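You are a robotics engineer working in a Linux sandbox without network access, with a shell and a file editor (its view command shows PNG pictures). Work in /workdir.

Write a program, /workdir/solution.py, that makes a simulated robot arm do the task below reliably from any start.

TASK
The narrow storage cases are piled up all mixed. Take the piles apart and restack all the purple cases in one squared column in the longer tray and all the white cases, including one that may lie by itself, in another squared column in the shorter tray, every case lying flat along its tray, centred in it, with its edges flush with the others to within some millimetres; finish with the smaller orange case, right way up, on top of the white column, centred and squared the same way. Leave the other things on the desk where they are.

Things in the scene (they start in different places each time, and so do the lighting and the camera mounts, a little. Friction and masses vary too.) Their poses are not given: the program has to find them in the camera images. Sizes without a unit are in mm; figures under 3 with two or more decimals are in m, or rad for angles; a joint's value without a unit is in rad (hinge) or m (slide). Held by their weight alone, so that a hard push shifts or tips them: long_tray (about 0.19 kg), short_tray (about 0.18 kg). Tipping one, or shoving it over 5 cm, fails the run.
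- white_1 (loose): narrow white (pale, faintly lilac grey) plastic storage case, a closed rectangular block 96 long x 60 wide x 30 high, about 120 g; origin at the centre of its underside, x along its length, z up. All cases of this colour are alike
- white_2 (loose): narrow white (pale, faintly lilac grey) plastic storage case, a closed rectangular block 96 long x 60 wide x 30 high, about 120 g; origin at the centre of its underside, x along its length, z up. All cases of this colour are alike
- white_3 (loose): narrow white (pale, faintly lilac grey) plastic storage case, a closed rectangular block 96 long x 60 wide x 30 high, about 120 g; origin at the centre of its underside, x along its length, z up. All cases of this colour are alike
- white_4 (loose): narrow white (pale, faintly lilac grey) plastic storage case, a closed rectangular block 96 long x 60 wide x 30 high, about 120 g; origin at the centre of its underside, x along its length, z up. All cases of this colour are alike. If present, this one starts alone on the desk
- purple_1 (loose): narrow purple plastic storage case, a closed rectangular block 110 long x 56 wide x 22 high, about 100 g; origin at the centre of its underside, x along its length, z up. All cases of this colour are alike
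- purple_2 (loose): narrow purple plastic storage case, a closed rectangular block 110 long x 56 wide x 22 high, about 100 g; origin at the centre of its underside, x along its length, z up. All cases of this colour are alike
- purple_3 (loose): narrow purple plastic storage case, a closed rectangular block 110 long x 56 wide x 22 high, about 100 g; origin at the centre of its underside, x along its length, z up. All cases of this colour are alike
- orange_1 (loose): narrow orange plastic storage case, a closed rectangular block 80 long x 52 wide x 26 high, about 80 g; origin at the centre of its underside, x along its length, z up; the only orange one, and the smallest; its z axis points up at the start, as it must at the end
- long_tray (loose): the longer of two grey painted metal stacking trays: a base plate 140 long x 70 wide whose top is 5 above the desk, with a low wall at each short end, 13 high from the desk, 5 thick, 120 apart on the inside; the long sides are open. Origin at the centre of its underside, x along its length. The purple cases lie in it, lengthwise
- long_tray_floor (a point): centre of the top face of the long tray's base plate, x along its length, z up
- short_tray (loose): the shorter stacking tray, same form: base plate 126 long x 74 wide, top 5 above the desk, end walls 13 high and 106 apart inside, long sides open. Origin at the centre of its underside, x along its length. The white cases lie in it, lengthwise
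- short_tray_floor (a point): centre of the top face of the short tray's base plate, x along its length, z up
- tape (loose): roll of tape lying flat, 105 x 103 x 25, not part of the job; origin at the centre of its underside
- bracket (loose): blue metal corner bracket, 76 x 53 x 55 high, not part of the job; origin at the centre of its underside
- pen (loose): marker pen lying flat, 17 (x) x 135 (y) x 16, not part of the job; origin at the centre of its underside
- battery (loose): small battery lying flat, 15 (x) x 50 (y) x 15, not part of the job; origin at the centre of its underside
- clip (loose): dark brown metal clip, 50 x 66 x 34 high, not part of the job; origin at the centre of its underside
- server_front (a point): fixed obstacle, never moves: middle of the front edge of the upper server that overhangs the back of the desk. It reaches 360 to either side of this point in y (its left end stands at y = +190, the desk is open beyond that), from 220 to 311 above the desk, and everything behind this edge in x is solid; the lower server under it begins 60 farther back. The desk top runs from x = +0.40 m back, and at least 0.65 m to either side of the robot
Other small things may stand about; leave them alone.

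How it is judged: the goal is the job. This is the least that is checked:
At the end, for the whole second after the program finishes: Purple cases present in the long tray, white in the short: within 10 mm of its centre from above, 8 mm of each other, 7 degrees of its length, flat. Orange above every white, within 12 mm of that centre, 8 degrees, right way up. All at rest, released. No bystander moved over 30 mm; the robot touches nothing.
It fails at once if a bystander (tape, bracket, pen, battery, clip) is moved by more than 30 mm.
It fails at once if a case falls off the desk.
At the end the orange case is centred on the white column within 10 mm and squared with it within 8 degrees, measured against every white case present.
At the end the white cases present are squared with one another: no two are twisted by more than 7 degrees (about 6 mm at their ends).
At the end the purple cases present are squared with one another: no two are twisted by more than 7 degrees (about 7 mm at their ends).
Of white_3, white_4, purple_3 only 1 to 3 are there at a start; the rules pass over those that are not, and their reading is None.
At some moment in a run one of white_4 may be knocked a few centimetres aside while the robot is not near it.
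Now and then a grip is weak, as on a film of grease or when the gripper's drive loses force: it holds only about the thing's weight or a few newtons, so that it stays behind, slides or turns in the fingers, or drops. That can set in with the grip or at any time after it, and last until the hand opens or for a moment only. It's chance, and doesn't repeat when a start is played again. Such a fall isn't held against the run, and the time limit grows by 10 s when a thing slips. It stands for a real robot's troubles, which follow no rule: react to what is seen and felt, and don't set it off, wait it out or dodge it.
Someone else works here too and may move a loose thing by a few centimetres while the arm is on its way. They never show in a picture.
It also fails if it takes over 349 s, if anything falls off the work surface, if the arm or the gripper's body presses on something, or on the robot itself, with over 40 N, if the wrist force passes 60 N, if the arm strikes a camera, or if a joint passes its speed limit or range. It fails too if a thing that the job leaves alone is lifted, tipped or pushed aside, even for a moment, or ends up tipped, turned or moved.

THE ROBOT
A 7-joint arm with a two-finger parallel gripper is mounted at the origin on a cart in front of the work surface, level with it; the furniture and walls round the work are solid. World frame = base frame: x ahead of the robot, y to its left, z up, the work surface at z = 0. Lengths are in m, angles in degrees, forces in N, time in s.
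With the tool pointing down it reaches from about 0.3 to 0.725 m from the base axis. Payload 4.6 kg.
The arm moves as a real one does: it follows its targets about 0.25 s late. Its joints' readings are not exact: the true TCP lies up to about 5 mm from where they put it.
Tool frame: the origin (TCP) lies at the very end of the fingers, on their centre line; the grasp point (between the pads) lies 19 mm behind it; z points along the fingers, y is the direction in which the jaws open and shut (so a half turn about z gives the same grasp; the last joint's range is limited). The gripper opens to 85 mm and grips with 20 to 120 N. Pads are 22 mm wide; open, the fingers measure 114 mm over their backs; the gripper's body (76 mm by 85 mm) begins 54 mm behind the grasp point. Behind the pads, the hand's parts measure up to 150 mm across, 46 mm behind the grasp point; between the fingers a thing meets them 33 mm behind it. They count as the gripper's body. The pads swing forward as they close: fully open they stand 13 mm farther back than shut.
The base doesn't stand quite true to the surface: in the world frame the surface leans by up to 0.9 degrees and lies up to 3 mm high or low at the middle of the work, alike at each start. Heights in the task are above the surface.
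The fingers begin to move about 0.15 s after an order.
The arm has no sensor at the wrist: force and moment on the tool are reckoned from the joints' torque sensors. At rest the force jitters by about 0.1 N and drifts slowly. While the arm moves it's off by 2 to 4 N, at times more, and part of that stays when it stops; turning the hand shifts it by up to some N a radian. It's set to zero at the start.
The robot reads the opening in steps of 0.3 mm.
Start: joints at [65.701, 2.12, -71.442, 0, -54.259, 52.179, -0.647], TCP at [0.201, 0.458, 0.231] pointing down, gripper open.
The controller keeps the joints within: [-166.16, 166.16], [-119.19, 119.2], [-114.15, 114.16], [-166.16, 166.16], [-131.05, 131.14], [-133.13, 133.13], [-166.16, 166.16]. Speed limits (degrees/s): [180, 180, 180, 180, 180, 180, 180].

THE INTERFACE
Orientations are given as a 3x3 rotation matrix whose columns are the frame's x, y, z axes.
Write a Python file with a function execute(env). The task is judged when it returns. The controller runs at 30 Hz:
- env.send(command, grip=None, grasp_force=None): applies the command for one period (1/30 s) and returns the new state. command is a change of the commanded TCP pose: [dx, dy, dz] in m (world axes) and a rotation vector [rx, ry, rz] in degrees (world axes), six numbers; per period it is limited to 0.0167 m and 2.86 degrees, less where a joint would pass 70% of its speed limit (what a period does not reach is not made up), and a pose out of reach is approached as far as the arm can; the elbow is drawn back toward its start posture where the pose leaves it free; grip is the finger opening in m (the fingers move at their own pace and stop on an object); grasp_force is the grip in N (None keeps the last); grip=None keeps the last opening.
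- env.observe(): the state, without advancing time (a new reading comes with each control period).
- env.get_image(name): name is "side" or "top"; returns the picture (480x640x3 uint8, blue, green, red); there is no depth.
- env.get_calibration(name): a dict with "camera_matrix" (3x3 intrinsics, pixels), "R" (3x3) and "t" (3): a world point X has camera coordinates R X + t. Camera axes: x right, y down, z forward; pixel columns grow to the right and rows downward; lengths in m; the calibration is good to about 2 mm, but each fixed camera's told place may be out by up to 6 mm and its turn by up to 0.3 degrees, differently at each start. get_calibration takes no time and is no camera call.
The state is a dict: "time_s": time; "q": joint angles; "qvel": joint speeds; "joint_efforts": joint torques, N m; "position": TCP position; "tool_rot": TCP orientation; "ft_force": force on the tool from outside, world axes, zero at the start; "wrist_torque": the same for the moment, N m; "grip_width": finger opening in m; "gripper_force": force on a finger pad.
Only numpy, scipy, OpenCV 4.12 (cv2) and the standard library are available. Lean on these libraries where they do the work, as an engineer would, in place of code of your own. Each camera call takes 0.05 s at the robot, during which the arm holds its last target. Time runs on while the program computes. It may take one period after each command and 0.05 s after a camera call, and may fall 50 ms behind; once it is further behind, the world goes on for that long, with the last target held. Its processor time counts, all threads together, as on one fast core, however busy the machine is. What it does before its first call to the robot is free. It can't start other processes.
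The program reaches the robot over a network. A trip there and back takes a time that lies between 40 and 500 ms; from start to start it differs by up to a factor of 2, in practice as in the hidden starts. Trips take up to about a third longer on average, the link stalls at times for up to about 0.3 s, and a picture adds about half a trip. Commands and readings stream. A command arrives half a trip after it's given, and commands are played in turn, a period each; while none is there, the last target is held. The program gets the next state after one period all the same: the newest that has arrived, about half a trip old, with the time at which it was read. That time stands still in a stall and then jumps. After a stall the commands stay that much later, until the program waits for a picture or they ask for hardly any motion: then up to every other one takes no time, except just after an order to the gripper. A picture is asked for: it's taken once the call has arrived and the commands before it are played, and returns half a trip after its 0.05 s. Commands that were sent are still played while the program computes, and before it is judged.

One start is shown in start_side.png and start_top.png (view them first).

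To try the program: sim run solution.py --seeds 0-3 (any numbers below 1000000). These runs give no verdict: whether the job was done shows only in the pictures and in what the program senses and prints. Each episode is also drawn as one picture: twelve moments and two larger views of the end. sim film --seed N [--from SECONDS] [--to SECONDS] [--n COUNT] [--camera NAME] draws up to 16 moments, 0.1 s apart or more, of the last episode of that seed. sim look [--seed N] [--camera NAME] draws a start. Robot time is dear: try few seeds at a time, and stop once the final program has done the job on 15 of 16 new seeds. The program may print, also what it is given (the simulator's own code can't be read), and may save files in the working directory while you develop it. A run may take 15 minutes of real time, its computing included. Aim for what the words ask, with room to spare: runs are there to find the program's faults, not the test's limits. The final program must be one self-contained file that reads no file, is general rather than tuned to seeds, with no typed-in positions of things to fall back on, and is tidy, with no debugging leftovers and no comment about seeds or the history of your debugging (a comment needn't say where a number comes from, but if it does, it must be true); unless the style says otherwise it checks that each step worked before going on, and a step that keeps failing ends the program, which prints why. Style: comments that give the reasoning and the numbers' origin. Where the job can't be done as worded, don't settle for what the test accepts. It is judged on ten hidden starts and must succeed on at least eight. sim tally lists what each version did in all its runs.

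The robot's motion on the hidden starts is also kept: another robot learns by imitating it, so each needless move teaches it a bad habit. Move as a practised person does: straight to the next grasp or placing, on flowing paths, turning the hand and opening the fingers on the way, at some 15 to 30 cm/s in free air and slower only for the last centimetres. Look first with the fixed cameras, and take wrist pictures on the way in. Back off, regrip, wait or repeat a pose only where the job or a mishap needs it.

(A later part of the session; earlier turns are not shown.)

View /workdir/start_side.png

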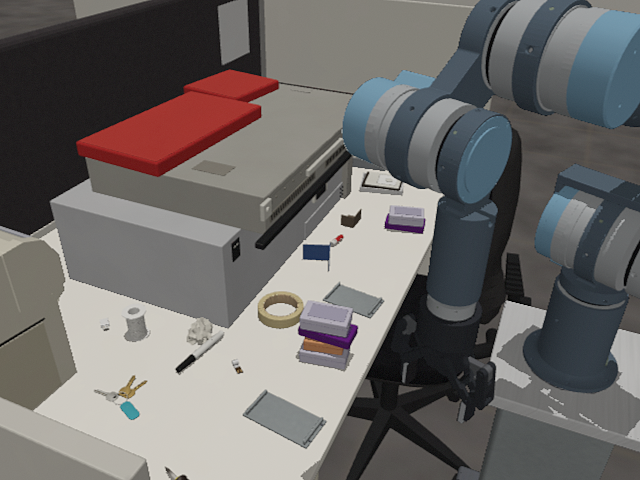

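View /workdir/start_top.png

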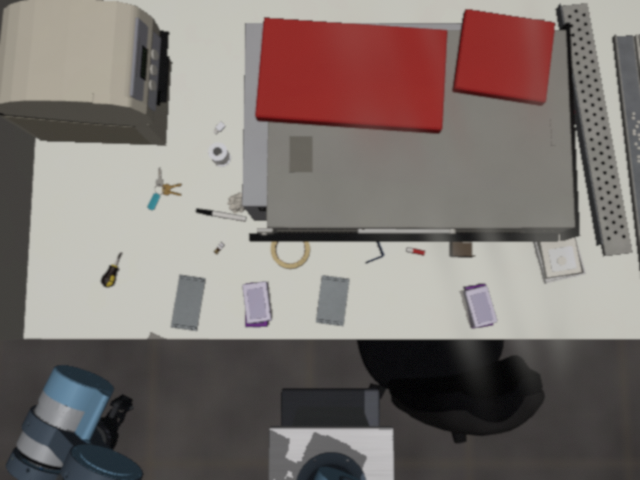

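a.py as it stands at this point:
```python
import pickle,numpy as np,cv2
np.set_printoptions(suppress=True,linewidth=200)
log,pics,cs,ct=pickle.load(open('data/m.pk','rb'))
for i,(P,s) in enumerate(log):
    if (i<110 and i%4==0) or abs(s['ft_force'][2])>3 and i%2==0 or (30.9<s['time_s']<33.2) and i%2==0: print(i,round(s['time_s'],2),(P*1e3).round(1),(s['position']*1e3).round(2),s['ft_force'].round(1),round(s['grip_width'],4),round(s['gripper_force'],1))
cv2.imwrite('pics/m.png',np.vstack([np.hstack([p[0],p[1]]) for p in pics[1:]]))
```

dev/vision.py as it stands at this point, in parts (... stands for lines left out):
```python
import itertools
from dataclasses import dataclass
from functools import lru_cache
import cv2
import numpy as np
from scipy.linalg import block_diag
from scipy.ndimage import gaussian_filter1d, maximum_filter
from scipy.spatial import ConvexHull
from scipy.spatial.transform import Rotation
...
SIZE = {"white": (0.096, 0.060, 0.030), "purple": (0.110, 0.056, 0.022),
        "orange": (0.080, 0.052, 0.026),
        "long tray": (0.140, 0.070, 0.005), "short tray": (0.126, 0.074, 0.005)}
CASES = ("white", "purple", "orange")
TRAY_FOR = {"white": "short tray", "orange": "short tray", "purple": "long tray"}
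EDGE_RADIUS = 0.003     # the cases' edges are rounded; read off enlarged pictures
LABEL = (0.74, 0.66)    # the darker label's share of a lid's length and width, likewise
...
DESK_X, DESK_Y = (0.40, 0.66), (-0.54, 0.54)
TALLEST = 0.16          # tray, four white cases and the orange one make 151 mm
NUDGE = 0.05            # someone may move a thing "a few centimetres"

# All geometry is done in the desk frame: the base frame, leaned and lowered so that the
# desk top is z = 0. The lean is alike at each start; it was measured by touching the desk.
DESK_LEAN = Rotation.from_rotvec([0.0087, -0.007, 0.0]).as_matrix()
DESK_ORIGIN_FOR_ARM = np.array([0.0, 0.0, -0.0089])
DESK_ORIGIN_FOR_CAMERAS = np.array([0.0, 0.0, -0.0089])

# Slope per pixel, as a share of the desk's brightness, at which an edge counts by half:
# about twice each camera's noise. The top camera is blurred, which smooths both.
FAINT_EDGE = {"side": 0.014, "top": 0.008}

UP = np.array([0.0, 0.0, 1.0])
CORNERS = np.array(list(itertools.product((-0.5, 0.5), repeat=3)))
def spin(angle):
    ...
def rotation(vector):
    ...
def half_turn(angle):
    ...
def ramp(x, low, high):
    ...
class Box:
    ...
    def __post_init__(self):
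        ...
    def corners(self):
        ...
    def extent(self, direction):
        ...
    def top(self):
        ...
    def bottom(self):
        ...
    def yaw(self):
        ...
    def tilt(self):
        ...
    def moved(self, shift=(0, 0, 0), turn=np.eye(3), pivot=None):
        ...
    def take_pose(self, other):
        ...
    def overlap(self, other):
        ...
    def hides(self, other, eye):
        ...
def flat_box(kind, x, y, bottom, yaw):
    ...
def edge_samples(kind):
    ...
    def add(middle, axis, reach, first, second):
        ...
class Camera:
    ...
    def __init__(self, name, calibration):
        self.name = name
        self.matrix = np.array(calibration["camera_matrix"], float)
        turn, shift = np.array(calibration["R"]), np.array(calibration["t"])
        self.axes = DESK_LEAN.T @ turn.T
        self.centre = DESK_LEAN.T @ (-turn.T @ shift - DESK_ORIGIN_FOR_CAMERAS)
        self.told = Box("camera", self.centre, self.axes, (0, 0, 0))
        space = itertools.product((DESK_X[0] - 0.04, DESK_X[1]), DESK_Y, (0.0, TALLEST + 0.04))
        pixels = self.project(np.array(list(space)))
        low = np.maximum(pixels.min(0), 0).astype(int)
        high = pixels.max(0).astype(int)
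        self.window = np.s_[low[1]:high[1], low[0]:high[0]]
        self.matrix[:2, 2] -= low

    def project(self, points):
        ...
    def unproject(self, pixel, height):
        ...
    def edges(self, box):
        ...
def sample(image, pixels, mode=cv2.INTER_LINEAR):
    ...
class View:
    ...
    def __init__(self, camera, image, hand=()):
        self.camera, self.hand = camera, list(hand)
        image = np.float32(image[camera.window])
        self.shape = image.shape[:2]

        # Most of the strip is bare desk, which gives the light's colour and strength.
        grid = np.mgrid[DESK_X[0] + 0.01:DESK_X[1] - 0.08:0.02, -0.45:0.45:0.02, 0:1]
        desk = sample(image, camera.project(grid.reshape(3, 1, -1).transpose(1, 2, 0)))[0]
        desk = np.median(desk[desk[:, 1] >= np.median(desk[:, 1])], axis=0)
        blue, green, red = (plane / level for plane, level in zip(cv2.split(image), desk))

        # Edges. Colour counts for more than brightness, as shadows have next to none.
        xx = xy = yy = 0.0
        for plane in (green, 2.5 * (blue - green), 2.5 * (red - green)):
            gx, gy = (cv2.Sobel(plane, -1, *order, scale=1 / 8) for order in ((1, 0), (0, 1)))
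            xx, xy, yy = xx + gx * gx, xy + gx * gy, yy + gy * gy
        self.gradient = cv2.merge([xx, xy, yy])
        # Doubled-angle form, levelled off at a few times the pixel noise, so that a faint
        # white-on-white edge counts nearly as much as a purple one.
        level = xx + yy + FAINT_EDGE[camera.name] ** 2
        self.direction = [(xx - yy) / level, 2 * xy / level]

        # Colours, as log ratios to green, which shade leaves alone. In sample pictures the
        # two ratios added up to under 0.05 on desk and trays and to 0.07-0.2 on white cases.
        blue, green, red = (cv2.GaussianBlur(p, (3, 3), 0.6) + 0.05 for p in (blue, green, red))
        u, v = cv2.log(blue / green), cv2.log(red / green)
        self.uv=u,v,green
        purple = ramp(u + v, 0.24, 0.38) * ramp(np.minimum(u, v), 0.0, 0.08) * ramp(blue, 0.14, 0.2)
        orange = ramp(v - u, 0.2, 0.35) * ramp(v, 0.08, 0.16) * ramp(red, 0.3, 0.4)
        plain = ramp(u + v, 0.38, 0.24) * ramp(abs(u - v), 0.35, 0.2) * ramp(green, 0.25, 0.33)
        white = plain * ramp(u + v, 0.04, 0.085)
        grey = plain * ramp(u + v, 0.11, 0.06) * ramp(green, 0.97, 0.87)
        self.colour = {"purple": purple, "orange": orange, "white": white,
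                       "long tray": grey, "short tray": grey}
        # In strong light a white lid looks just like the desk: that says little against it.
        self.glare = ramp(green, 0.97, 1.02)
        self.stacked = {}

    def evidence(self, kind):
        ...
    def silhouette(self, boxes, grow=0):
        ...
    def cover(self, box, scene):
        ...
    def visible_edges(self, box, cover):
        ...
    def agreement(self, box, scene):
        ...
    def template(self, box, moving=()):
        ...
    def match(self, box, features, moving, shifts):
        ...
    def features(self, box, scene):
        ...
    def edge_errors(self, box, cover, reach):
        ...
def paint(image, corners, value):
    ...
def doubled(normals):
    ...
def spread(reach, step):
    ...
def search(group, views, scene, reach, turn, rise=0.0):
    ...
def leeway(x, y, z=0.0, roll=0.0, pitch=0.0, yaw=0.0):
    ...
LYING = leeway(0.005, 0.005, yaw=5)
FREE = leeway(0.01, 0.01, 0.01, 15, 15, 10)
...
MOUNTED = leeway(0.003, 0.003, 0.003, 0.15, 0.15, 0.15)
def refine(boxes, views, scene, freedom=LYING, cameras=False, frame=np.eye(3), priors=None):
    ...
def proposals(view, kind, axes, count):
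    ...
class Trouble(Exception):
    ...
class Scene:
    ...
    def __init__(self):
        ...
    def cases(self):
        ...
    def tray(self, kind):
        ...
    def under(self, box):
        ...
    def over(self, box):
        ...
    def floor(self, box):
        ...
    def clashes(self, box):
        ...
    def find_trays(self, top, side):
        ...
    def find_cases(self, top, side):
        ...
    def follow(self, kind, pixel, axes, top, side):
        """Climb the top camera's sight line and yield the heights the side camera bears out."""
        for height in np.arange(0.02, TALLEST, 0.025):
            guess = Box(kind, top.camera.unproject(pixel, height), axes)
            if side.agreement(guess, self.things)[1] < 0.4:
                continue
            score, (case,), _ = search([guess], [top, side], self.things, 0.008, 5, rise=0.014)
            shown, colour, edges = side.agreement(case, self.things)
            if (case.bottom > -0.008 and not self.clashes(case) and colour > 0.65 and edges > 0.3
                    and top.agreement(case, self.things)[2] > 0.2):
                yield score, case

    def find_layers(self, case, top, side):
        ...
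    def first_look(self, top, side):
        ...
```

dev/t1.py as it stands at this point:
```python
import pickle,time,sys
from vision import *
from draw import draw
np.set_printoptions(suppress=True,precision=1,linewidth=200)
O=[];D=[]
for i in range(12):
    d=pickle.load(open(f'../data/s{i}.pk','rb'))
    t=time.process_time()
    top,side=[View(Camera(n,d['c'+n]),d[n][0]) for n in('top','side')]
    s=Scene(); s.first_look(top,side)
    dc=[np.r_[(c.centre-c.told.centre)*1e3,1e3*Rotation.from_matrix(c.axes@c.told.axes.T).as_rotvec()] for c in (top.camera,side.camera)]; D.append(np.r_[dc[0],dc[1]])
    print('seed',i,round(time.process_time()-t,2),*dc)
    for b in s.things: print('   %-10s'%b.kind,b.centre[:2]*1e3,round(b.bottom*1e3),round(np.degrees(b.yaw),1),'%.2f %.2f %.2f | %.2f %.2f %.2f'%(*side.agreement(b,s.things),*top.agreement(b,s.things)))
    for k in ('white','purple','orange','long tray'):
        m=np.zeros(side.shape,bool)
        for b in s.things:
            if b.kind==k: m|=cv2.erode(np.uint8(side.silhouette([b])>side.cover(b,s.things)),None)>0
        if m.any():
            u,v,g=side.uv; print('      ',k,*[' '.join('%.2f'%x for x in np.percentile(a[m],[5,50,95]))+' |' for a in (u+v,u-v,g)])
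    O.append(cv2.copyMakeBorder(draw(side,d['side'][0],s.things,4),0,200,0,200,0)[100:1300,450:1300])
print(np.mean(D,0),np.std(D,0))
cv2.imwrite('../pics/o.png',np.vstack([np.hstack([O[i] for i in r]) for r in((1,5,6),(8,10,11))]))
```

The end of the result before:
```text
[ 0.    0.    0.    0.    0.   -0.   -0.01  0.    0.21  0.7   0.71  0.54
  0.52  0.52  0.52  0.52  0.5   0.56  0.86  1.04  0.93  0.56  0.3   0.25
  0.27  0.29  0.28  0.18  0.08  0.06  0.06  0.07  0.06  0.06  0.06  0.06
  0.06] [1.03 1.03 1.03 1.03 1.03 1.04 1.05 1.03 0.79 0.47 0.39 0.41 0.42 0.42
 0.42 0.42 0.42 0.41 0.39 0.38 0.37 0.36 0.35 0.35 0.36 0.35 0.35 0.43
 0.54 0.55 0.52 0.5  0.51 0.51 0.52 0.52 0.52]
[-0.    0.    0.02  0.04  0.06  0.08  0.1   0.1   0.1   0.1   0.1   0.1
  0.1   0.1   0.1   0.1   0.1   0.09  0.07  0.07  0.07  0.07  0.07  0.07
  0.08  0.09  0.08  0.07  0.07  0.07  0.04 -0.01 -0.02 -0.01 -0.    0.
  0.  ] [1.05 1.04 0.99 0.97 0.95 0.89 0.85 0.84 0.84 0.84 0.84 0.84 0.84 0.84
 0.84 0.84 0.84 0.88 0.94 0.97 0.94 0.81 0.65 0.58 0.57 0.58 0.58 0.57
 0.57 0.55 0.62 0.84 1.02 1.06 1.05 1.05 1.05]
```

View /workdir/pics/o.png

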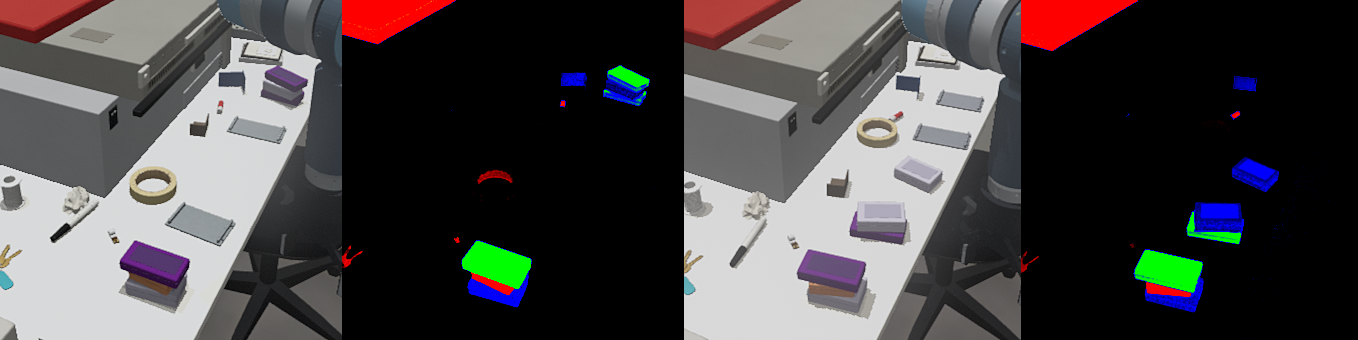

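```bash
cd /workdir/dev; python3 - <<'E'
t=open('vision.py').read()
a=t.index("        self.uv=u,v,green"); b=t.index("        self.colour = {")
t=t[:a]+'''        purple = ramp(u + v, 0.15, 0.24) * ramp(np.minimum(u, v), 0.0, 0.05) * ramp(blue, 0.14, 0.2)
        orange = ramp(v - u, 0.2, 0.33) * ramp(v, 0.08, 0.16) * ramp(red, 0.28, 0.38)
        plain = ramp(u + v, 0.24, 0.15) * ramp(abs(u - v), 0.33, 0.2) * ramp(green, 0.25, 0.33)
        lilac = 0.8 * u + 1.2 * v    # leans to red, because the trays lean to blue
        white = plain * ramp(lilac, 0.025, 0.06)
        grey = plain * ramp(lilac, 0.09, 0.05) * ramp(green, 0.97, 0.87)
'''+t[b:]
t=t.replace("colour > 0.65 and edges > 0.3","colour > 0.55 and edges > 0.55")
t=t.replace("DESK_ORIGIN_FOR_ARM = np.array([0.0, 0.0, -0.0089])\nDESK_ORIGIN_FOR_CAMERAS = np.array([0.0, 0.0, -0.0089])","DESK_ORIGIN = np.array([0.0, 0.0, -0.0092])").replace("DESK_ORIGIN_FOR_CAMERAS","DESK_ORIGIN")
t+='''
    def piles(self):
        return [[box, *self.over(box)] for box in self.things if not self.under(box)]

    def confirmed(self, box, view):
        """False if the picture shows enough of the box's place to tell that it is not there."""
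        shown, colour, edges = view.agreement(box, self.things)
        return shown < 0.2 or (colour > 0.45 and edges > 0.55)

    def track(self, views, watched=()):
        """Follow piles that have been moved: the watched ones always, others if they look wrong."""
        for pile in self.piles():
            if (not any(box in watched for box in pile)
                    and all(self.confirmed(box, view) for box in pile for view in views[-1:])):
                continue
            # The whole pile may have moved, or only the part from some case upward.
            fits = [(search(pile[k:], views, self.things, NUDGE, 20), pile[k:])
                    for k in range(len(pile))]
            (score, poses, stay), part = max(fits, key=lambda fit: fit[0][0] - fit[0][2])
            if score - stay > 15 + 0.1 * abs(score):
                for box, pose in zip(part, poses):
                    box.take_pose(pose)
                refine(part, views, self.things)
                print("moved", [b.kind for b in part], round(score), round(stay))  # DEBUG

    def look_again(self, top, side):
        """Keep what both pictures bear out, and find the rest afresh."""
        self.track([top, side])
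        for case in sorted(self.cases, key=lambda box: -box.top):
            if not self.confirmed(case, side):
                self.things.remove(case)
        for case in self.cases:
            if case.bottom - self.floor(case) > 0.011:
                self.find_layers(case, top, side)
        self.find_cases(top, side)
'''
open('vision.py','w').write(t)
t=open('t1.py').read()
a=t.index("    for k in ('white'"); b=t.index("    O.append(")
t=t[:a]+t[b:]
t=t.replace("    for b in s.things: print","    print('   ',[' '.join(b.kind[0] for b in p) for p in s.piles()],np.min([side.agreement(b,s.things) for b in s.cases],0)*100)\n    for b in s.things*(len(sys.argv)>1): print")
open('t1.py','w').write(t)
E
OMP_NUM_THREADS=1 python3 t1.py
cat > task.py <<'E'


# ---------------------------------------------------------------- the arm

PERIOD = 1 / 30
OPEN = 0.085
# The lightest grip still gives many times a case's weight in friction, and it lets a case
# that meets its support early slide in the pads before the stiff arm builds up much force.
GRIP_FORCE = 20.0
CRUISE, CLIMB, APPROACH, CREEP = 0.28, 0.18, 0.08, 0.02    # m/s
TURN_RATE = np.radians(60)      # the controller allows 86 degrees a second
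CLEARANCE = 0.028       # over things; rounding a path's corners uses up to 12 mm of it
CRUISE_HEIGHT = 0.07    # above the tallest bystander, the 55 mm bracket
# The arm's contact stiffness measured 25-50 N/mm and its readings arrive late, so a case is
# not pressed down but let go this far above its support; the desk is known to about 1 mm.
RELEASE_GAP = 0.0012
BUMP = 12.0             # N; the force reading is off by up to about 5 N in free motion
DOWN = np.diag([1.0, -1.0, -1.0])    # the tool's axes in those of a case that it holds


class Mishap(Exception):
    """A step did not work out; the scene needs a fresh look."""


class Bump(Mishap):
    pass


class Arm:
    """Smooth, guarded moves. Poses are in the desk frame as the cameras see it."""

    def __init__(self, env):
        self.env, self.state = env, env.observe()
        self.sent = self.read()    # the last commanded pose, as the joints count it
        self.held_width = None
        # Arm and cameras disagree by some millimetres: by a shift, and by a stretch along the
        # desk. Each gripped case, being centred between the jaws, measures that. The priors
        # reflect the errors that the task allows.
        self.information, self.evidence = np.diag(np.array([0.004, 0.004, 0.008]) ** -2), np.zeros(3)

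    def read(self):
        return (DESK_LEAN.T @ (self.state["position"] - DESK_ORIGIN),
                DESK_LEAN.T @ self.state["tool_rot"])

    def offset(self, point):
        x, y, stretch = np.linalg.solve(self.information, self.evidence)
        return np.array([x, y + stretch * point[1], 0.0])

    def learn_offset(self, case):
        point, axes = self.read()
        jaw = axes[:, 1]
        row = np.array([jaw[0], jaw[1], jaw[1] * point[1]]) / 0.0015
        self.information += np.outer(row, row)
        self.evidence += row * ((point - case.centre) @ jaw) / 0.0015
        print("   e", np.round(1e3 * (point - case.centre) @ jaw, 1), (1e3 * self.offset(point)).round(1))  # DEBUG

    @property
    def pose(self):
        point, axes = self.read()
        return point - self.offset(point), axes

    @property
    def target(self):
        return self.sent[0] - self.offset(self.sent[0]), self.sent[1]

    def outline(self):
        """Rough boxes for fingers, linkage and forearm, to tell what they hide from a camera."""
        point, axes = self.pose
        gap = self.state["grip_width"] / 2
        parts = [((0, 0, -0.27), (0.09, 0.09, 0.4))]
        for sign in (-1, 1):
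            parts += [((0, sign * (gap + 0.008), -0.028), (0.027, 0.016, 0.05)),
                      ((0, sign * (gap + 0.01), -0.075), (0.04, 0.045, 0.055))]
        return [Box("hand", point + axes @ centre, axes, size) for centre, size in parts]

    def send(self, point, axes, grip=None):
        turn = Rotation.from_matrix(axes @ self.sent[1].T).as_rotvec(degrees=True)
        command = [*DESK_LEAN @ (point - self.sent[0]), *DESK_LEAN @ turn]
        self.state = self.env.send(command, grip, None if grip is None else GRIP_FORCE)
        self.sent = point, axes

    def wait(self, seconds, grip=None):
        for _ in range(round(seconds / PERIOD)):
            self.send(*self.sent, grip)
            grip = None

    def holding(self):
        return abs(self.state["grip_width"] - self.held_width) < 0.005

    def move(self, legs, axes=None, guard=BUMP):
        """Pass through (point, speed) legs in one flowing motion, turning the hand on the way."""
        points = np.array([self.sent[0]] + [point + self.offset(point) for point, _ in legs])
        steps = np.diff(points, axis=0)
        times = np.linalg.norm(steps, axis=1) / [speed for _, speed in legs] + 1e-4
        start = self.sent[1]
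        turn = Rotation.from_matrix((start if axes is None else axes) @ start.T).as_rotvec()
        # The hand turns while it travels sideways, not while it is down beside a case.
        share = np.linalg.norm(steps[:, :2], axis=1) + 1e-6
        share /= share.sum()
        times = np.maximum(times, share * np.linalg.norm(turn) / TURN_RATE)
        knots = np.c_[points, np.r_[0, np.cumsum(share)]]
        clock = np.arange(-5 * PERIOD, times.sum() + 6 * PERIOD, PERIOD)
        path = np.stack([np.interp(clock, np.r_[0, np.cumsum(times)], column) for column in knots.T], 1)
        # Smoothing in time rounds the corners and eases the start and the stop.
        path = gaussian_filter1d(path, 2.2, axis=0, mode="nearest", radius=5)
        before = self.state["ft_force"]
        for *point, done in path[1:]:
            self.send(np.array(point), rotation(done * turn) @ start)
            if self.held_width and not self.holding():
                raise Mishap("the case slipped out of the fingers")
            force = self.state["ft_force"] - before
            if np.linalg.norm(force) > guard:
                self.give_way()
                raise Bump(f"the hand met {np.linalg.norm(force):.0f} N")

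    def give_way(self):
        """Take the target back to where the arm last reported to be, and a little higher."""
        goal = self.read()[0] + 0.001 * UP
        while (distance := np.linalg.norm(goal - self.sent[0])) > 1e-5:
            self.send(self.sent[0] + (goal - self.sent[0]) * min(1, 0.01 / distance), self.sent[1])

    def fly(self, goal, axes, obstacles, hang=0.0):
        """Go to `goal` over the lowest arch that clears the obstacles.

        `hang` is how far a held case reaches below the fingertips.
        """
        start = self.target[0]
        length = np.linalg.norm((goal - start)[:2]) + 1e-6
        ahead = np.r_[(goal - start)[:2] / length, 0]
        across = np.cross(UP, ahead)
        marks = [(0.0, start[2]), (length, goal[2])]
        if length > 0.12:
            marks += [(0.06, CRUISE_HEIGHT + hang), (length - 0.06, CRUISE_HEIGHT + hang)]
        for box in obstacles:
            # The open fingers, like a held case, reach about 6 cm from the hand's axis.
            middle, reach = (box.centre - start) @ ahead, box.extent(ahead) + 0.06 + 0.02
            if (abs((box.centre - start) @ across) < box.extent(across) + 0.08
                    and -reach < middle < length + reach):
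                marks += [(np.clip(middle + side * reach, 0, length), box.top + CLEARANCE + hang)
                          for side in (-1, 1)]
        # The arch is the upper side of the marks' convex hull, which runs anticlockwise.
        marks = np.array(marks + [(0.0, -1.0), (length, -1.0)])
        ring = list(ConvexHull(marks / (length, 1)).vertices)
        first = ring.index(len(marks) - 2)
        arch = marks[(ring[first:] + ring[:first])[:1:-1]]
        points = [start, *(np.r_[(start + s * ahead)[:2], z] for s, z in arch), goal]
        self.move([(b, CRUISE if np.linalg.norm((b - a)[:2]) > 0.01 else CLIMB)
                   for a, b in itertools.pairwise(points)], axes)


# ---------------------------------------------------------------- the job

# How far the TCP goes below a case's lid. Half open, the fingertips stand about 5 mm
# behind the TCP, so they end 8 mm or more above the case underneath.
GRIP_DEPTH = {"white": 0.025, "purple": 0.019, "orange": 0.022}
# A case counts as seated within these; the job allows 8 mm and 7 degrees between cases.
SEATED_OFF, SEATED_TURN = 0.0055, np.radians(3.5)
TIME_LIMIT = 349.0


class Job:
    def __init__(self, env):
        self.env, self.arm, self.scene = env, Arm(env), Scene()
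        self.cameras = {name: Camera(name, env.get_calibration(name)) for name in ("top", "side")}
        self.home = self.arm.target[0]

    def view(self, name):
        image = self.env.get_image(name)
        self.arm.state = self.env.observe()
        view = View(self.cameras[name], image, self.arm.outline())
        REC(self, name, image, view)  # DEBUG
        return view

    def aim(self, kind, without=None):
        """Where the next case of this kind belongs: on its column, along its tray."""
        tray = self.scene.tray(kind)
        column = [tray] + [box for box in self.scene.over(tray) if box is not without]
        middle = np.mean([box.centre for box in column], axis=0)
        return flat_box(kind, *middle[:2], column[-1].top, tray.yaw)

    def seated(self):
        """The cases that are in their final places."""
        done = []
        for kind in ("purple", "white"):
            tray = self.scene.tray(kind)
            column = [tray]
            whites = sum(box.kind == "white" for box in self.scene.cases)
            for case in self.scene.over(tray):
                due = "orange" if kind == "white" and len(column) > whites else kind
                middle = np.mean([box.centre for box in column], axis=0)
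                if (case.kind != due or np.linalg.norm((case.centre - middle)[:2]) > SEATED_OFF
                        or max(abs(half_turn(case.yaw - tray.yaw)), case.tilt) > SEATED_TURN):
                    break
                column.append(case)
            done += column[1:]
        return done

    def next_move(self):
        """The next case to move and whether it has to be parked; None when all are seated."""
        seated, hand = self.seated(), self.arm.target[0]
        waiting = [case for case in self.scene.cases if case not in seated]
        moves = []
        for case in waiting:
            if self.scene.over(case):
                continue
            blocked = any(box in waiting and box is not case
                          for box in self.scene.over(self.scene.tray(case.kind)))
            early = case.kind == "orange" and any(box.kind == "white" for box in waiting)
            park = blocked or early
            if not park or self.scene.under(case):
                # Parking comes last, when there is most room. Otherwise near cases go first,
                # and high ones, as every later flight would have to climb over them.
                moves.append((park, np.linalg.norm((case.centre - hand)[:2]) - 2 * case.top, case))
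        if not moves:
            return None
        park, _, case = min(moves, key=lambda move: move[:2])
        return case, park

    def parking_place(self, case):
        """A clear place in the trays' row, with the shortest way there and on to the tray."""
        trays = [box for box in self.scene.things if box.kind not in CASES]
        x = np.mean([tray.centre[0] for tray in trays])
        others = [box for box in self.scene.things if box is not case]
        places = []
        for y in np.arange(*self.row, 0.01):
            room = min(abs(box.centre[1] - y) - box.extent(np.array([0, 1, 0])) for box in others)
            way = abs(y - case.centre[1]) + abs(y - self.scene.tray(case.kind).centre[1])
            # The open hand needs 75 mm to either side; 25 mm more are to spare.
            places.append((-min(room, 0.1), round(way, 2), abs(y - case.centre[1]), y))
        if -min(places)[0] < 0.065:
            raise Trouble(f"no room to park the {case.kind} case")
        return flat_box(case.kind, x, min(places)[-1], 0.0, 0.0)

    def grasp_pose(self, case):
        axes = case.axes @ DOWN
        if axes[0, 0] < 0:
            axes = axes * (-1, -1, 1)
        return case.centre + axes[:, 2] * (GRIP_DEPTH[case.kind] - case.size[2] / 2), axes

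    def pick(self, case):
        """Grip a case. Returns its pose in the tool's frame."""
        arm, scene = self.arm, self.scene
        point, axes = self.grasp_pose(case)
        arm.fly(np.r_[point[:2], case.top + CLEARANCE], axes, scene.things)

        # The last look is from just above, since things may be moved while the arm is on its way.
        side = self.view("side")
        scene.track([side], [case])
        refine([case], [side], scene.things)
        LOG("A", case, side, scene)  # DEBUG
        if not scene.confirmed(case, side) or scene.over(case):
            raise Mishap(f"the {case.kind} case is not where it was")
        point, axes = self.grasp_pose(case)
        above = np.r_[point[:2], case.top + 0.015]
        if np.linalg.norm((point - arm.target[0])[:2]) > 0.006:
            above[2] = arm.target[0][2]
        arm.move([(above, APPROACH), (point, APPROACH)], axes)
        arm.wait(0.1)
        arm.wait(0.45, grip=0.0)

        # The picture comes back once the jaws have shut, and they centre and square the case.
        side = self.view("side")
        if abs(arm.state["grip_width"] - case.size[1]) > 0.004:
            raise Mishap(f"the jaws shut to {1000 * arm.state['grip_width']:.0f} mm on the {case.kind} case")
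        arm.held_width = arm.state["grip_width"]
        point, axes = arm.pose
        case.axes = axes @ DOWN
        case.centre = case.centre + axes[:, 1] * ((point - case.centre) @ axes[:, 1])
        case.take_pose(search([case], [side], scene.things, 0.01, 0)[1][0])
        refine([case], [side], scene.things, leeway(0.005, 0.005, yaw=1))
        LOG("B", case, side, scene)  # DEBUG
        arm.learn_offset(case)
        point, axes = arm.pose
        return axes.T @ (case.centre - point) * (1, 0, 1)

    def hand_pose(self, goal, grip, turn=DOWN):
        """The tool pose that brings a case, held at `grip` and `turn`, to `goal`."""
        axes = min((goal.axes @ spin(angle) @ turn.T for angle in (0, np.pi)), key=lambda a: -a[0, 0])
        return goal.centre - axes @ grip, axes

    def place(self, case, grip, park):
        arm, scene = self.arm, self.scene
        goal = self.parking_place(case) if park else self.aim(case.kind, case)
        scene.things.remove(case)
        point, axes = self.hand_pose(goal, grip)
        arm.fly(point + CLEARANCE * UP, axes, scene.things, hang=grip[2] + case.size[2] / 2)

        # Measure the held case and its column in one picture, so that the camera's errors cancel.
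        side = self.view("side")
        if not arm.holding():
            raise Mishap("the case slipped out of the fingers")
        point, axes = arm.pose
        expected = Box(case.kind, point + axes @ grip, axes @ DOWN)
        case.take_pose(search([expected], [side], scene.things, 0.016, 0)[1][0])
        # One camera cannot tell depth, but the jaws can: the case lies midway between them.
        sight = case.centre - side.camera.centre
        if abs(sight @ axes[:, 1]) > 0.5 * np.linalg.norm(sight):
            case.centre = case.centre + sight * ((point - case.centre) @ axes[:, 1]) / (sight @ axes[:, 1])
        refine([case], [side], scene.things, leeway(0.008, 0.001, 0.006, 0.3, 6, 0.5),
               frame=axes, priors=[expected])
        LOG("C", case, side, scene)  # DEBUG
        seen = axes.T @ (case.centre - point)
        print("   grip", (1e3 * grip).round(1), (1e3 * seen).round(1), round(np.degrees(case.tilt), 1))  # DEBUG
        # Along the fingers the picture is good to only 2-3 mm: believe just a clear slide.
        grip = np.array([seen[0], 0.0, seen[2] if seen[2] > grip[2] + 0.004 else grip[2]])
        turn = axes.T @ case.axes if case.tilt > np.radians(4) else DOWN
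        side.hand.append(case.moved())
        scene.track([side], [] if park else [scene.tray(case.kind)])
        if not park:
            tray = scene.tray(case.kind)
            LOG("T", tray, side, scene)  # DEBUG
            goal = self.aim(case.kind)

        point, axes = self.hand_pose(goal, grip, turn)
        above = np.r_[point[:2], point[2] + 0.014]
        if np.linalg.norm((point - arm.target[0])[:2]) > 0.006:
            above[2] = arm.target[0][2]
        try:
            arm.move([(above, APPROACH), (point + 0.005 * UP, APPROACH),
                      (point + RELEASE_GAP * UP, CREEP)], axes, guard=8.0)
        except Bump as bump:
            print("   touched early", bump)  # DEBUG
        arm.wait(0.1)
        arm.held_width = None
        arm.wait(0.35, grip=OPEN)

        side = self.view("side")
        case.take_pose(goal)
        scene.things.append(case)
        scene.track([side], [case])
        check = case.moved()
        refine([check], [side], [box for box in scene.things if box is not case], leeway(0.003, 0.002, yaw=2))
        LOG("D", check, side, scene, case)  # DEBUG
        print("   placed off", (1e3 * (check.centre - goal.centre)).round(1), round(np.degrees(check.yaw - goal.yaw), 1), arm.state["ft_force"].round(1))  # DEBUG
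        if not scene.confirmed(case, side):
            raise Mishap(f"the {case.kind} case did not come to rest where it was put")
        arm.learn_offset(check)

    def step_back(self):
        """Open the hand, withdraw it from both cameras' views, and look at everything."""
        arm = self.arm
        arm.held_width = None
        arm.wait(PERIOD, grip=OPEN)
        here = arm.target[0]
        # At its start, or drawn in near its inner limit on the far side, it hides nothing.
        goal = min(self.home, np.array([0.31, min(here[1], -0.08), 0.2]),
                   key=lambda point: np.linalg.norm(point - here))
        arm.fly(goal, spin(half_turn(np.arctan2(*arm.sent[1][1::-1, 0]))) @ DOWN, self.scene.things)
        self.scene.look_again(self.view("top"), self.view("side"))
        print("looked", [[b.kind[0] for b in p] for p in self.scene.piles()])  # DEBUG

    def run(self):
        self.scene.first_look(self.view("top"), self.view("side"))
        print([[b.kind[0] for b in p] + [p[0].centre[1].round(2).item()] for p in self.scene.piles()])  # DEBUG
        sites = [box.centre[1] for box in self.scene.things]
        self.row = min(sites), max(sites) + 0.005
        failures = 0
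        while self.arm.state["time_s"] < TIME_LIMIT - 25:
            move = self.next_move()
            if move is None:
                self.step_back()
                if self.next_move() is None:
                    return
                continue
            case, park = move
            print(round(self.arm.state["time_s"], 1), case.kind, "park" * park)  # DEBUG
            try:
                self.place(case, self.pick(case), park)
                failures = 0
            except Mishap as mishap:
                print(f"{self.arm.state['time_s']:.1f} s: {mishap}; looking again")
                failures += 1
                self.step_back()
                if failures > 4:
                    raise Trouble(f"five tries in a row failed, the last because {mishap}")
        raise Trouble("the time is up")


def execute(env):
    try:
        Job(env).run()
        print("Done: both columns stand squared in their trays.")
    except Trouble as trouble:
        print(f"Stopped: {trouble}.")
E
cat > debug.py <<'E'

import pickle as _pk, copy as _cp, time as _tm
_R=[];_S=[]
def REC(job,name,image,view):
    f=lambda L:[(b.kind,b.centre.copy(),b.axes.copy(),b.size) for b in L]
    c=view.camera
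    _R.append(dict(name=name,image=image,t=job.arm.state['time_s'],state=job.arm.state,things=f(job.scene.things),hand=f(view.hand),cam=(c.centre,c.axes),cal=job.env.get_calibration(name)))
def LOG(tag,box,view,scene,skip=None):
    print('  ',tag,(1e3*box.centre).round(1),round(np.degrees(box.yaw),1),np.round(view.agreement(box,[b for b in scene.things if b is not skip]),2))
_ex=execute
def execute(env):
    np.set_printoptions(suppress=True)
    key=int(abs(env.get_calibration('top')['t'][0])*1e7)
    send=Arm.send
    def s2(self,*a,**k):
        send(self,*a,**k); s=self.state; _S.append([s['time_s'],*self.sent[0],*self.read()[0],*s['ft_force'],s['grip_width'],s['gripper_force']])
    Arm.send=s2
    try: _ex(env)
    finally: _pk.dump((_R,np.array(_S)),open(f'/workdir/data/last.pk','wb'))
E
cat > go.sh <<'E'
#!/bin/bash
# usage: go.sh seeds...  (debug build, one seed at a time)
cd /workdir; cat dev/vision.py dev/task.py dev/debug.py > dbg.py
for s in "$@"; do rm -f data/last.pk; sim run dbg.py --seeds $s-$s > data/r$s.txt; [ -f data/last.pk ] && mv data/last.pk data/r$s.pk; done
E
chmod +x go.sh; time ./go.sh 0; cat ../data/r0.txt
```

```text
seed 0 0.9 [-0.4 -0.7  1.1 -0.9  0.6  2.1] [ 1.7  0.7  4.7 -2.2 -2.7 -0.4]
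    ['l', 's', 'w', 'w o p', 'p w'] [35.4 78.2 77.5]
seed 1 1.1 [ 0.9 -1.1  1.1 -2.8 -0.5 -1.5] [-2.1  5.3 -0.2  1.1  0.4  1.1]
    ['l', 's', 'w o p w', 'p w p', 'w'] [28.4 73.2 83.5]
seed 2 0.87 [ 0.7  0.1 -2.4 -0.9 -0.6  0.2] [-1.4  1.8  3.5 -3.2  0.6 -0.9]
    ['l', 's', 'w', 'w o p', 'p w'] [25.7 76.5 84.3]
seed 3 0.84 [ 0.1 -0.1  5.9  0.5 -0.2 -1.7] [-0.9 -2.  -0.4  3.   0.8  0.3]
    ['l', 's', 'w o p', 'p w p'] [31.3 72.6 51.8]
seed 4 1.1 [ 1.  -0.8 -0.9 -1.  -0.8  1.9] [-1.3  2.   1.2 -1.1  0.1 -2.5]
    ['l', 's', 'w o p w', 'p w p', 'w'] [28.9 74.6 80.3]
seed 5 0.93 [ 0.3 -0.1 -0.1 -0.9  0.1  2.1] [ 0.2  1.4  0.3  0.4  0.5 -2. ]
    ['l', 's', 'w o p w', 'p w p', 'w'] [27.3 68.  79.5]
seed 6 0.93 [-0.3  0.4  1.1  0.9 -0.3 -1.1] [-0.3 -0.6  0.5  0.4  1.8  0.7]
    ['l', 's', 'p w p', 'w o p w', 'w'] [29.4 76.4 81.3]
seed 7 0.89 [ 0.1  0.2  2.8  0.1  0.1 -0.9] [-0.4 -0.2  1.4  1.6 -0.   0.7]
    ['l', 's', 'w o p', 'p w p'] [21.  53.2 71.6]
seed 8 0.98 [-0.3 -1.4  0.2 -0.6 -0.2  0.2] [ 0.4  2.4 -2.   3.4  0.8  0.6]
    ['l', 's', 'p w p', 'w', 'w o p w'] [25.  74.7 83.2]
seed 9 0.84 [-1.  -0.2 -0.5 -0.2  1.2  3.3] [ 1.4  1.2  5.7 -3.1 -1.2 -1.7]
    ['l', 's', 'w o p', 'p w', 'w'] [25.3 75.1 88. ]
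seed 10 0.93 [ 0.2 -0.2  1.  -0.2 -0.2  0.8] [-0.1  0.   2.1 -0.6 -0.3 -0.7]
    ['l', 's', 'w', 'w o p w', 'p w p'] [21.4 60.7 57.7]
seed 11 1.07 [ 1.9 -0.7 -0.7  0.1 -2.6 -0. ] [-5.1  0.5 -2.5  0.1  3.9 -4. ]
    ['l', 's', 'w', 'w o p w', 'p w p'] [23.1 66.2 78.2]
[ 0.3 -0.4  0.7 -0.5 -0.3  0.5 -0.6  1.   1.2 -0.   0.4 -0.7] [0.7 0.5 2.  0.9 0.9 1.5 1.7 1.7 2.4 2.  1.5 1.5]
seed 0: stopped at 38.50 s: the force at the wrist passed 60 N (38.5 s, 3.84 s of it while the program computed)
  peaks (forces smoothed over 0.04 s; joint_speed as a share of its limit): {'wrist_N': 61.3, 'joint_speed': 0.24}
  printed:
    [['l', 0.38], ['s', 0.19], ['w', 0.0], ['w', 'o', 'p', -0.38], ['p', 'w', -0.2]]
    0.6 white 
       A [471.1   4.2  15. ] -14.4 [0.81 0.84 0.78]
       B [470.9   3.9  15. ] -14.4 [0.53 0.82 0.79]
       e -0.4 [0.1 0.3 0. ]
    7.2 s: the case slipped out of the fingers; looking again
    looked [['l'], ['s'], ['w', 'o', 'p'], ['p', 'w'], ['w']]
    9.4 white 
       A [ 479.1 -198.5   37. ] 16.8 [0.89 0.84 0.79]
       B [ 479.6 -200.    37. ] 16.9 [0.58 0.84 0.8 ]
       e -2.0 [-1.1  1.3  0. ]
    14.3 s: the hand met 18 N; looking again
    looked [['l'], ['s'], ['w', 'o', 'p'], ['w'], ['p', 'w']]
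    16.4 white 
       A [ 478.  -188.8   37. ] 14.3 [0.88 0.84 0.82]
       B [ 478.  -188.4   37. ] 14.3 [0.6  0.83 0.81]
       e -1.2 [-1.   1.2  0. ]
    21.3 s: the hand met 14 N; looking again
    looked [['l'], ['s'], ['w', 'o', 'p'], ['w'], ['p', 'w']]
    23.5 white 
       A [ 476.9 -179.7   37. ] 13.0 [0.89 0.84 0.82]
       B [ 476.9 -179.4   37. ] 13.1 [0.59 0.84 0.8 ]
       e -1.1 [-1.   1.1  0. ]
    28.4 s: the hand met 12 N; looking again
    looked [['l'], ['s'], ['w', 'o', 'p'], ['w'], ['w', 'w']]
    30.8 white 
       A [ 473.7 -161.4   45. ] 10.7 [0.91 0.84 0.76]
       B [ 471.7 -148.5   45. ] 10.8 [0.66 0.85 0.79]
       e 11.7 [ 0.4 -1.4  0. ]
       C [474.7 185.   61.8] -1.4 [0.44 0.8  0.77]
       grip [ 1.1 -0.  -9.7] [ -1.4   0.4 -18.1] 0.4
    moved ['white'] 0 -17
       T [477.8 194.1   2.5] -1.9 [0.79 0.97 0.88]
seed 0 drawn, picture: /workdir/pics/film_19_0.png
1 run

real	0m46.664s
user	0m0.026s
sys	0m0.008s
```

```bash
cd /workdir; cat > dev/tr.py <<'E'
import pickle,sys,numpy as np
np.set_printoptions(suppress=True,precision=1,linewidth=200)
R,S=pickle.load(open(f'/workdir/data/r{sys.argv[1]}.pk','rb'))
a,b=map(float,sys.argv[2:4]); k=int(sys.argv[4]) if len(sys.argv)>4 else 1
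for s in S[(S[:,0]>=a)&(S[:,0]<=b)][::k]: print('%.2f'%s[0],s[1:4]*1e3,s[4:7]*1e3,s[7:10],'%.1f %.1f'%(s[10]*1e3,s[11]))
E
python3 dev/tr.py 0 3.5 7.4 2; echo; python3 dev/tr.py 0 11.5 14.6 2; echo;  python3 dev/tr.py 0 37 39; sim film --seed 0 --from 5 --to 15
```

```text
3.53 [427.2  78.9  86.8] [360.3 194.4 132.2] [ 2.3  0.1 -0.3] 85.4 0.0
3.62 [436.2  63.7  80.9] [371.5 175.5 124.9] [ 2.9 -2.8 -1.6] 85.4 0.0
3.64 [445.3  48.4  75. ] [374.9 169.8 122.7] [ 3.5 -2.6 -1.4] 85.4 0.0
3.71 [454.1  33.4  69.1] [383.8 154.6 116.8] [ 3.6 -2.  -0.4] 85.4 0.0
3.81 [462.1  19.8  63.9] [397.2 131.9 108. ] [ 3.7 -3.3 -0.3] 85.4 0.0
3.88 [467.8  10.3  60.2] [406.1 116.7 102. ] [ 3.3 -2.9 -0.1] 85.4 0.0
3.92 [470.4   5.9  58.5] [412.4 105.2  97.1] [ 2.8 -2.3 -0.1] 85.4 0.0
4.00 [471.    4.8  58. ] [422.1  88.1  90.2] [ 3.  -2.2  0.4] 85.4 0.0
4.47 [471.1   4.7  58. ] [467.3  10.4  60.3] [ 4.3 -5.4 -0.9] 85.4 0.0
4.55 [471.1   4.7  57.5] [469.    8.   59.4] [ 4.  -5.5 -0.3] 85.4 0.0
4.58 [471.1   4.6  55.8] [469.4   7.5  59.2] [ 4.  -5.5 -0.5] 85.4 0.0
4.69 [471.1   4.5  52.2] [470.6   6.   58.7] [ 3.5 -5.3 -0.2] 85.4 0.0
4.76 [471.1   4.3  47.3] [470.9   5.6  58.5] [ 3.6 -5.4 -0.4] 85.4 0.0
4.81 [471.1   4.2  42. ] [471.1   5.4  58.4] [ 3.4 -5.4 -0.3] 85.4 0.0
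4.88 [471.1   4.2  36.7] [471.2   5.2  58.2] [ 3.4 -5.4 -0.3] 85.4 0.0
4.96 [471.1   4.2  31.4] [471.4   5.   57.8] [ 3.5 -5.4 -0.2] 85.4 0.0
5.02 [471.1   4.2  26. ] [471.5   4.9  56.8] [ 3.4 -5.7  0.2] 85.4 0.0
5.08 [471.1   4.2  20.7] [471.7   4.8  54.5] [ 4.1 -6.5  0.9] 85.4 0.0
5.15 [471.1   4.2  15.4] [471.6   4.6  50.4] [ 3.8 -6.8  1. ] 85.4 0.0
5.22 [471.1   4.2  10.6] [471.5   4.5  46.1] [ 3.8 -7.2  1.9] 85.4 0.0
5.28 [471.1   4.2   7.1] [471.4   4.4  41.4] [ 4.2 -7.1  1.2] 85.4 0.0
5.33 [471.1   4.2   5.5] [471.3   4.4  38.5] [ 4.4 -6.4  0.2] 85.4 0.0
5.42 [471.1   4.2   5. ] [471.3   4.4  32.3] [ 4.3 -6.5  1.1] 85.4 0.0
5.49 [471.1   4.2   5. ] [471.3   4.3  26.9] [ 4.8 -6.9  1. ] 85.4 0.0
5.55 [471.1   4.2   5. ] [471.3   4.3  22.7] [ 4.9 -6.5  0.9] 85.4 0.0
5.62 [471.1   4.2   5. ] [471.3   4.2  17.9] [ 4.1 -6.5  0.8] 85.4 0.0
5.68 [471.1   4.2   5. ] [471.2   4.2  13.7] [ 4.5 -7.1  0.4] 85.4 0.0
5.76 [471.1   4.2   5. ] [471.2   4.1  10.2] [ 5.  -6.6  0.5] 85.4 0.0
5.83 [471.1   4.2   5. ] [471.2   4.1   8.2] [ 4.7 -6.3  0.4] 85.4 0.0
5.88 [471.1   4.2   5. ] [471.2   4.1   7.2] [ 5.1 -6.3  0.5] 85.4 0.0
5.91 [471.1   4.2   5. ] [471.2   4.1   6.8] [ 5.  -6.4  0.5] 85.4 0.0
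6.01 [471.1   4.2   5. ] [471.3   4.1   6. ] [ 5.1 -6.3  0.5] 75.6 0.0
6.44 [471.1   4.5   5.4] [471.4   4.1   5.4] [ 5.2 -6.3  0.7] 60.0 3.9
6.48 [471.2   6.7   8. ] [471.3   4.2   5.3] [ 5.1 -6.6  0.7] 60.0 3.5
6.58 [471.4  12.8  15.1] [471.3   4.2   5.2] [ 5.2 -6.6  0.7] 60.0 3.4
6.67 [471.8  22.7  26.7] [471.3   4.3   5.2] [ 5.1 -6.7  0.6] 60.0 3.4
6.72 [472.3  34.4  40.5] [471.2   4.3   5.2] [ 5.2 -6.7  0.7] 60.0 3.4
6.79 [472.7  46.7  54.2] [471.2   4.4   5.2] [ 4.9 -6.7  0.6] 60.0 3.4
6.86 [473.2  60.   65.7] [471.3   5.    5.3] [ 5.  -6.8 -0.6] 60.0 3.2
6.92 [473.8  75.5  72.6] [471.1   6.8   6.9] [ 4.9 -7.2 -1.7] 60.0 3.1
6.99 [474.5  93.   75. ] [471.1  10.8  11.7] [ 4.2 -7.7 -3.1] 60.0 2.6
7.06 [475.2 111.3  74.9] [471.5  17.3  19.5] [ 3.9 -7.8 -2.7] 60.0 1.8
7.13 [475.8 129.2  72.3] [472.4  27.2  31.1] [ 4.3 -6.5 -1.3] 55.1 0.0
7.20 [476.2 137.8  69.8] [473.3  37.7  42.4] [ 5.3 -5.8 -1.7] 45.0 0.0
7.27 [475.8 137.4  70.1] [474.1  49.9  52.9] [ 5.5 -6.5 -1.2] 34.6 0.0
7.32 [474.  135.   71.6] [474.7  60.1  59.4] [ 5.2 -8.4 -1.1] 26.6 0.0
7.38 [468.9 128.3  75.6] [475.5  75.   66.1] [ 5.4 -8.  -0.6] 15.9 0.0

11.71 [ 478.8 -199.    80. ] [ 477.1 -197.6   81.6] [ 3.4 -1.8  0.2] 85.1 0.0
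11.78 [ 478.9 -199.    79.5] [ 477.9 -198.1   81.1] [ 3.4 -1.9  0.2] 85.1 0.0
11.86 [ 478.9 -198.9   77.8] [ 478.4 -198.4   80.8] [ 3.5 -1.8 -0. ] 85.1 0.0
11.93 [ 479.  -198.6   74.2] [ 478.7 -198.6   80.6] [ 3.7 -1.8  0. ] 85.1 0.0
12.00 [ 479.1 -198.4   69.3] [ 478.8 -198.7   80.5] [ 3.8 -1.9 -0.2] 85.1 0.0
12.05 [ 479.2 -198.2   64. ] [ 478.9 -198.7   80.4] [ 3.7 -2.  -0.2] 85.1 0.0
12.14 [ 479.2 -198.1   58.7] [ 478.9 -198.7   80.2] [ 3.8 -2.  -0.1] 85.1 0.0
12.19 [ 479.2 -198.1   53.4] [ 478.9 -198.8   80. ] [ 3.9 -2.  -0.2] 85.1 0.0
12.26 [ 479.2 -198.1   48. ] [ 479.1 -198.9   79.4] [ 3.6 -1.8  0.4] 85.1 0.0
12.34 [ 479.2 -198.1   42.7] [ 479.4 -199.    76.5] [ 3.7 -1.7  1.3] 85.1 0.0
12.40 [ 479.2 -198.1   37.4] [ 479.3 -199.    73.3] [ 3.4 -2.3  1.1] 85.1 0.0
12.46 [ 479.2 -198.1   32.6] [ 479.2 -198.8   69.6] [ 3.9 -2.4  0.7] 85.1 0.0
12.52 [ 479.2 -198.1   29.1] [ 479.2 -198.6   65.5] [ 4.9 -2.4  0.8] 85.1 0.0
12.57 [ 479.2 -198.1   27.5] [ 479.2 -198.5   61.8] [ 4.8 -2.2  1.1] 85.1 0.0
12.67 [ 479.2 -198.1   27. ] [ 479.3 -198.3   54.2] [ 4.6 -2.4  0.6] 85.1 0.0
12.74 [ 479.2 -198.1   27. ] [ 479.3 -198.2   48.3] [ 4.6 -2.   1. ] 85.1 0.0
12.78 [ 479.2 -198.1   27. ] [ 479.3 -198.1   45.1] [ 5.1 -1.6  1.1] 85.1 0.0
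12.88 [ 479.2 -198.1   27. ] [ 479.3 -198.1   38.4] [ 4.8 -2.6  1.1] 85.1 0.0
12.94 [ 479.2 -198.1   27. ] [ 479.2 -198.    34.5] [ 4.7 -3.1  1. ] 85.1 0.0
13.01 [ 479.2 -198.1   27. ] [ 479.2 -198.    31.7] [ 5.1 -3.1  1.3] 85.1 0.0
13.02 [ 479.2 -198.1   27. ] [ 479.2 -198.    31.5] [ 5.1 -3.3  1. ] 85.1 0.0
13.08 [ 479.2 -198.1   27. ] [ 479.2 -198.    29.8] [ 5.2 -3.   1.6] 85.1 0.0
13.19 [ 479.2 -198.1   27. ] [ 479.3 -198.    28.4] [ 4.9 -3.   1.4] 81.7 0.0
13.26 [ 479.2 -198.1   27. ] [ 479.4 -198.    27.9] [ 4.7 -3.3  1.3] 72.8 0.0
13.68 [ 479.2 -198.1   27.4] [ 479.4 -198.    27.7] [ 0.7 -3.  18. ] 59.7 20.3
13.74 [ 479.2 -198.1   29.6] [ 479.4 -198.    27.7] [ 0.8 -3.1 18. ] 59.7 20.3
13.85 [ 479.2 -197.9   35.5] [ 479.4 -198.    27.7] [ 0.7 -3.1 18. ] 59.7 20.3
13.92 [ 479.2 -196.    44.6] [ 479.4 -198.    27.7] [ 0.7 -3.  18. ] 59.7 20.3
13.97 [ 479.2 -189.6   54. ] [ 479.4 -198.    27.7] [ 0.7 -3.1 18. ] 59.7 20.3
14.05 [ 479.1 -177.1   61.7] [ 479.4 -198.    27.7] [ 0.6 -3.  18. ] 59.7 20.3
14.12 [ 479.1 -160.6   67.8] [ 479.5 -198.    27.8] [ 4.2 -3.3  0.8] 59.7 21.7
14.20 [ 479.2 -174.5   53.3] [ 479.3 -197.8   29.7] [ 4.3 -3.6 -1.8] 59.7 21.8
14.27 [ 479.4 -188.3   38.9] [ 479.  -196.9   34.4] [ 3.6 -3.7 -2.7] 59.7 21.8
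14.33 [ 479.5 -198.    28.8] [ 479.2 -194.4   41. ] [ 3.7 -4.8 -3. ] 59.7 21.8
14.35 [ 479.5 -198.    28.9] [ 479.3 -193.3   42.8] [ 4.2 -4.5 -3. ] 59.7 21.8
14.42 [ 479.5 -198.    29.9] [ 479.6 -186.7   50.2] [ 4.2 -5.  -1.8] 59.7 21.8
14.53 [ 479.2 -198.    33.8] [ 480.4 -177.8   56.4] [ 4.5 -3.7 -0.3] 59.7 21.8
14.59 [ 477.4 -198.    41.9] [ 480.1 -179.2   52.7] [ 3.7 -2.6 -0.1] 59.7 21.8

37.02 [477.1 192.6  38.5] [477.   94.   74.9] [ 4.4 -5.5 -2.5] 59.1 28.0
37.06 [477.1 192.9  38.3] [477.2 103.1  74. ] [ 4.9 -6.1 -1.7] 59.1 28.0
37.09 [477.1 193.   38.3] [477.3 112.   72.6] [ 4.8 -5.8 -0.2] 59.1 28.0
37.56 [477.1 193.   38.2] [476.7 188.5  41.4] [ 5.3 -6.3 -0.5] 59.1 28.0
37.60 [477.1 193.   38.1] [476.8 189.7  40.7] [ 5.3 -6.8 -0.8] 59.1 28.0
37.63 [477.2 193.   37.8] [476.9 190.5  40.2] [ 5.2 -7.1 -0.9] 59.1 28.0
37.68 [477.3 193.   37.1] [477.  191.3  39.7] [ 4.6 -7.1 -0.4] 59.1 28.0
37.72 [477.5 193.   36.1] [477.  191.7  39.5] [ 4.6 -7.1 -0.3] 59.1 28.0
37.75 [477.8 193.   34.5] [477.1 192.   39.3] [ 4.8 -7.3 -0. ] 59.1 28.0
37.78 [478.1 193.   32.5] [477.1 192.2  39.1] [ 4.6 -7.4 -0. ] 59.1 28.0
37.81 [478.4 193.   30.2] [477.1 192.3  39. ] [ 4.6 -7.1  0. ] 59.1 28.0
37.84 [478.8 193.   27.7] [477.1 192.5  38.9] [ 4.8 -7.1 -0. ] 59.1 28.0
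37.88 [479.1 192.9  25.2] [477.2 192.6  38.8] [ 4.7 -7.2  0. ] 59.1 28.0
37.90 [479.3 192.9  22.7] [477.2 192.7  38.8] [ 4.6 -7.2  0.1] 59.1 28.0
37.93 [479.4 192.9  20.3] [477.2 192.8  38.7] [ 4.6 -7.1 -0. ] 59.1 28.0
37.97 [479.5 192.9  18.2] [477.2 192.8  38.6] [ 4.5 -7.  -0.2] 59.1 28.0
37.99 [479.5 192.9  16.5] [477.2 192.9  38.5] [ 4.6 -6.9 -0.1] 59.1 28.0
38.02 [479.5 192.9  15.1] [477.3 193.   38.3] [ 4.3 -6.8  0.3] 59.1 28.0
38.08 [479.5 192.9  14.1] [477.8 193.1  37.7] [ 4.1 -6.7  0. ] 59.1 28.0
38.12 [479.5 192.9  13.3] [478.1 193.3  37.1] [ 4.4 -7.   0.1] 59.1 28.0
38.16 [479.5 192.9  12.7] [478.6 193.4  35.9] [ 4.6 -6.9  0.1] 59.1 28.0
38.19 [479.5 192.9  12.2] [478.8 193.5  34.5] [ 4.9 -7.   0.6] 59.1 28.0
38.23 [479.5 192.9  11.9] [479.  193.6  32.8] [ 5.2 -7.   0.6] 59.1 28.0
38.24 [479.5 192.9  11.7] [479.  193.6  31.8] [ 5.6 -7.1  0.9] 59.1 28.0
38.27 [479.5 192.9  11.5] [479.1 193.6  29.8] [ 6.3 -6.2  0.1] 59.1 28.0
38.31 [479.5 192.9  11.5] [479.1 193.6  27.7] [ 5.8 -6.  -0.1] 59.1 28.0
38.33 [479.5 192.9  11.5] [479.2 193.6  26.2] [ 6.1 -5.6  0.3] 59.1 28.0
38.37 [479.5 192.9  11.5] [479.1 193.6  24.1] [ 5.7 -5.7  0.8] 59.1 28.0
picture: /workdir/pics/part_0_0.png
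```

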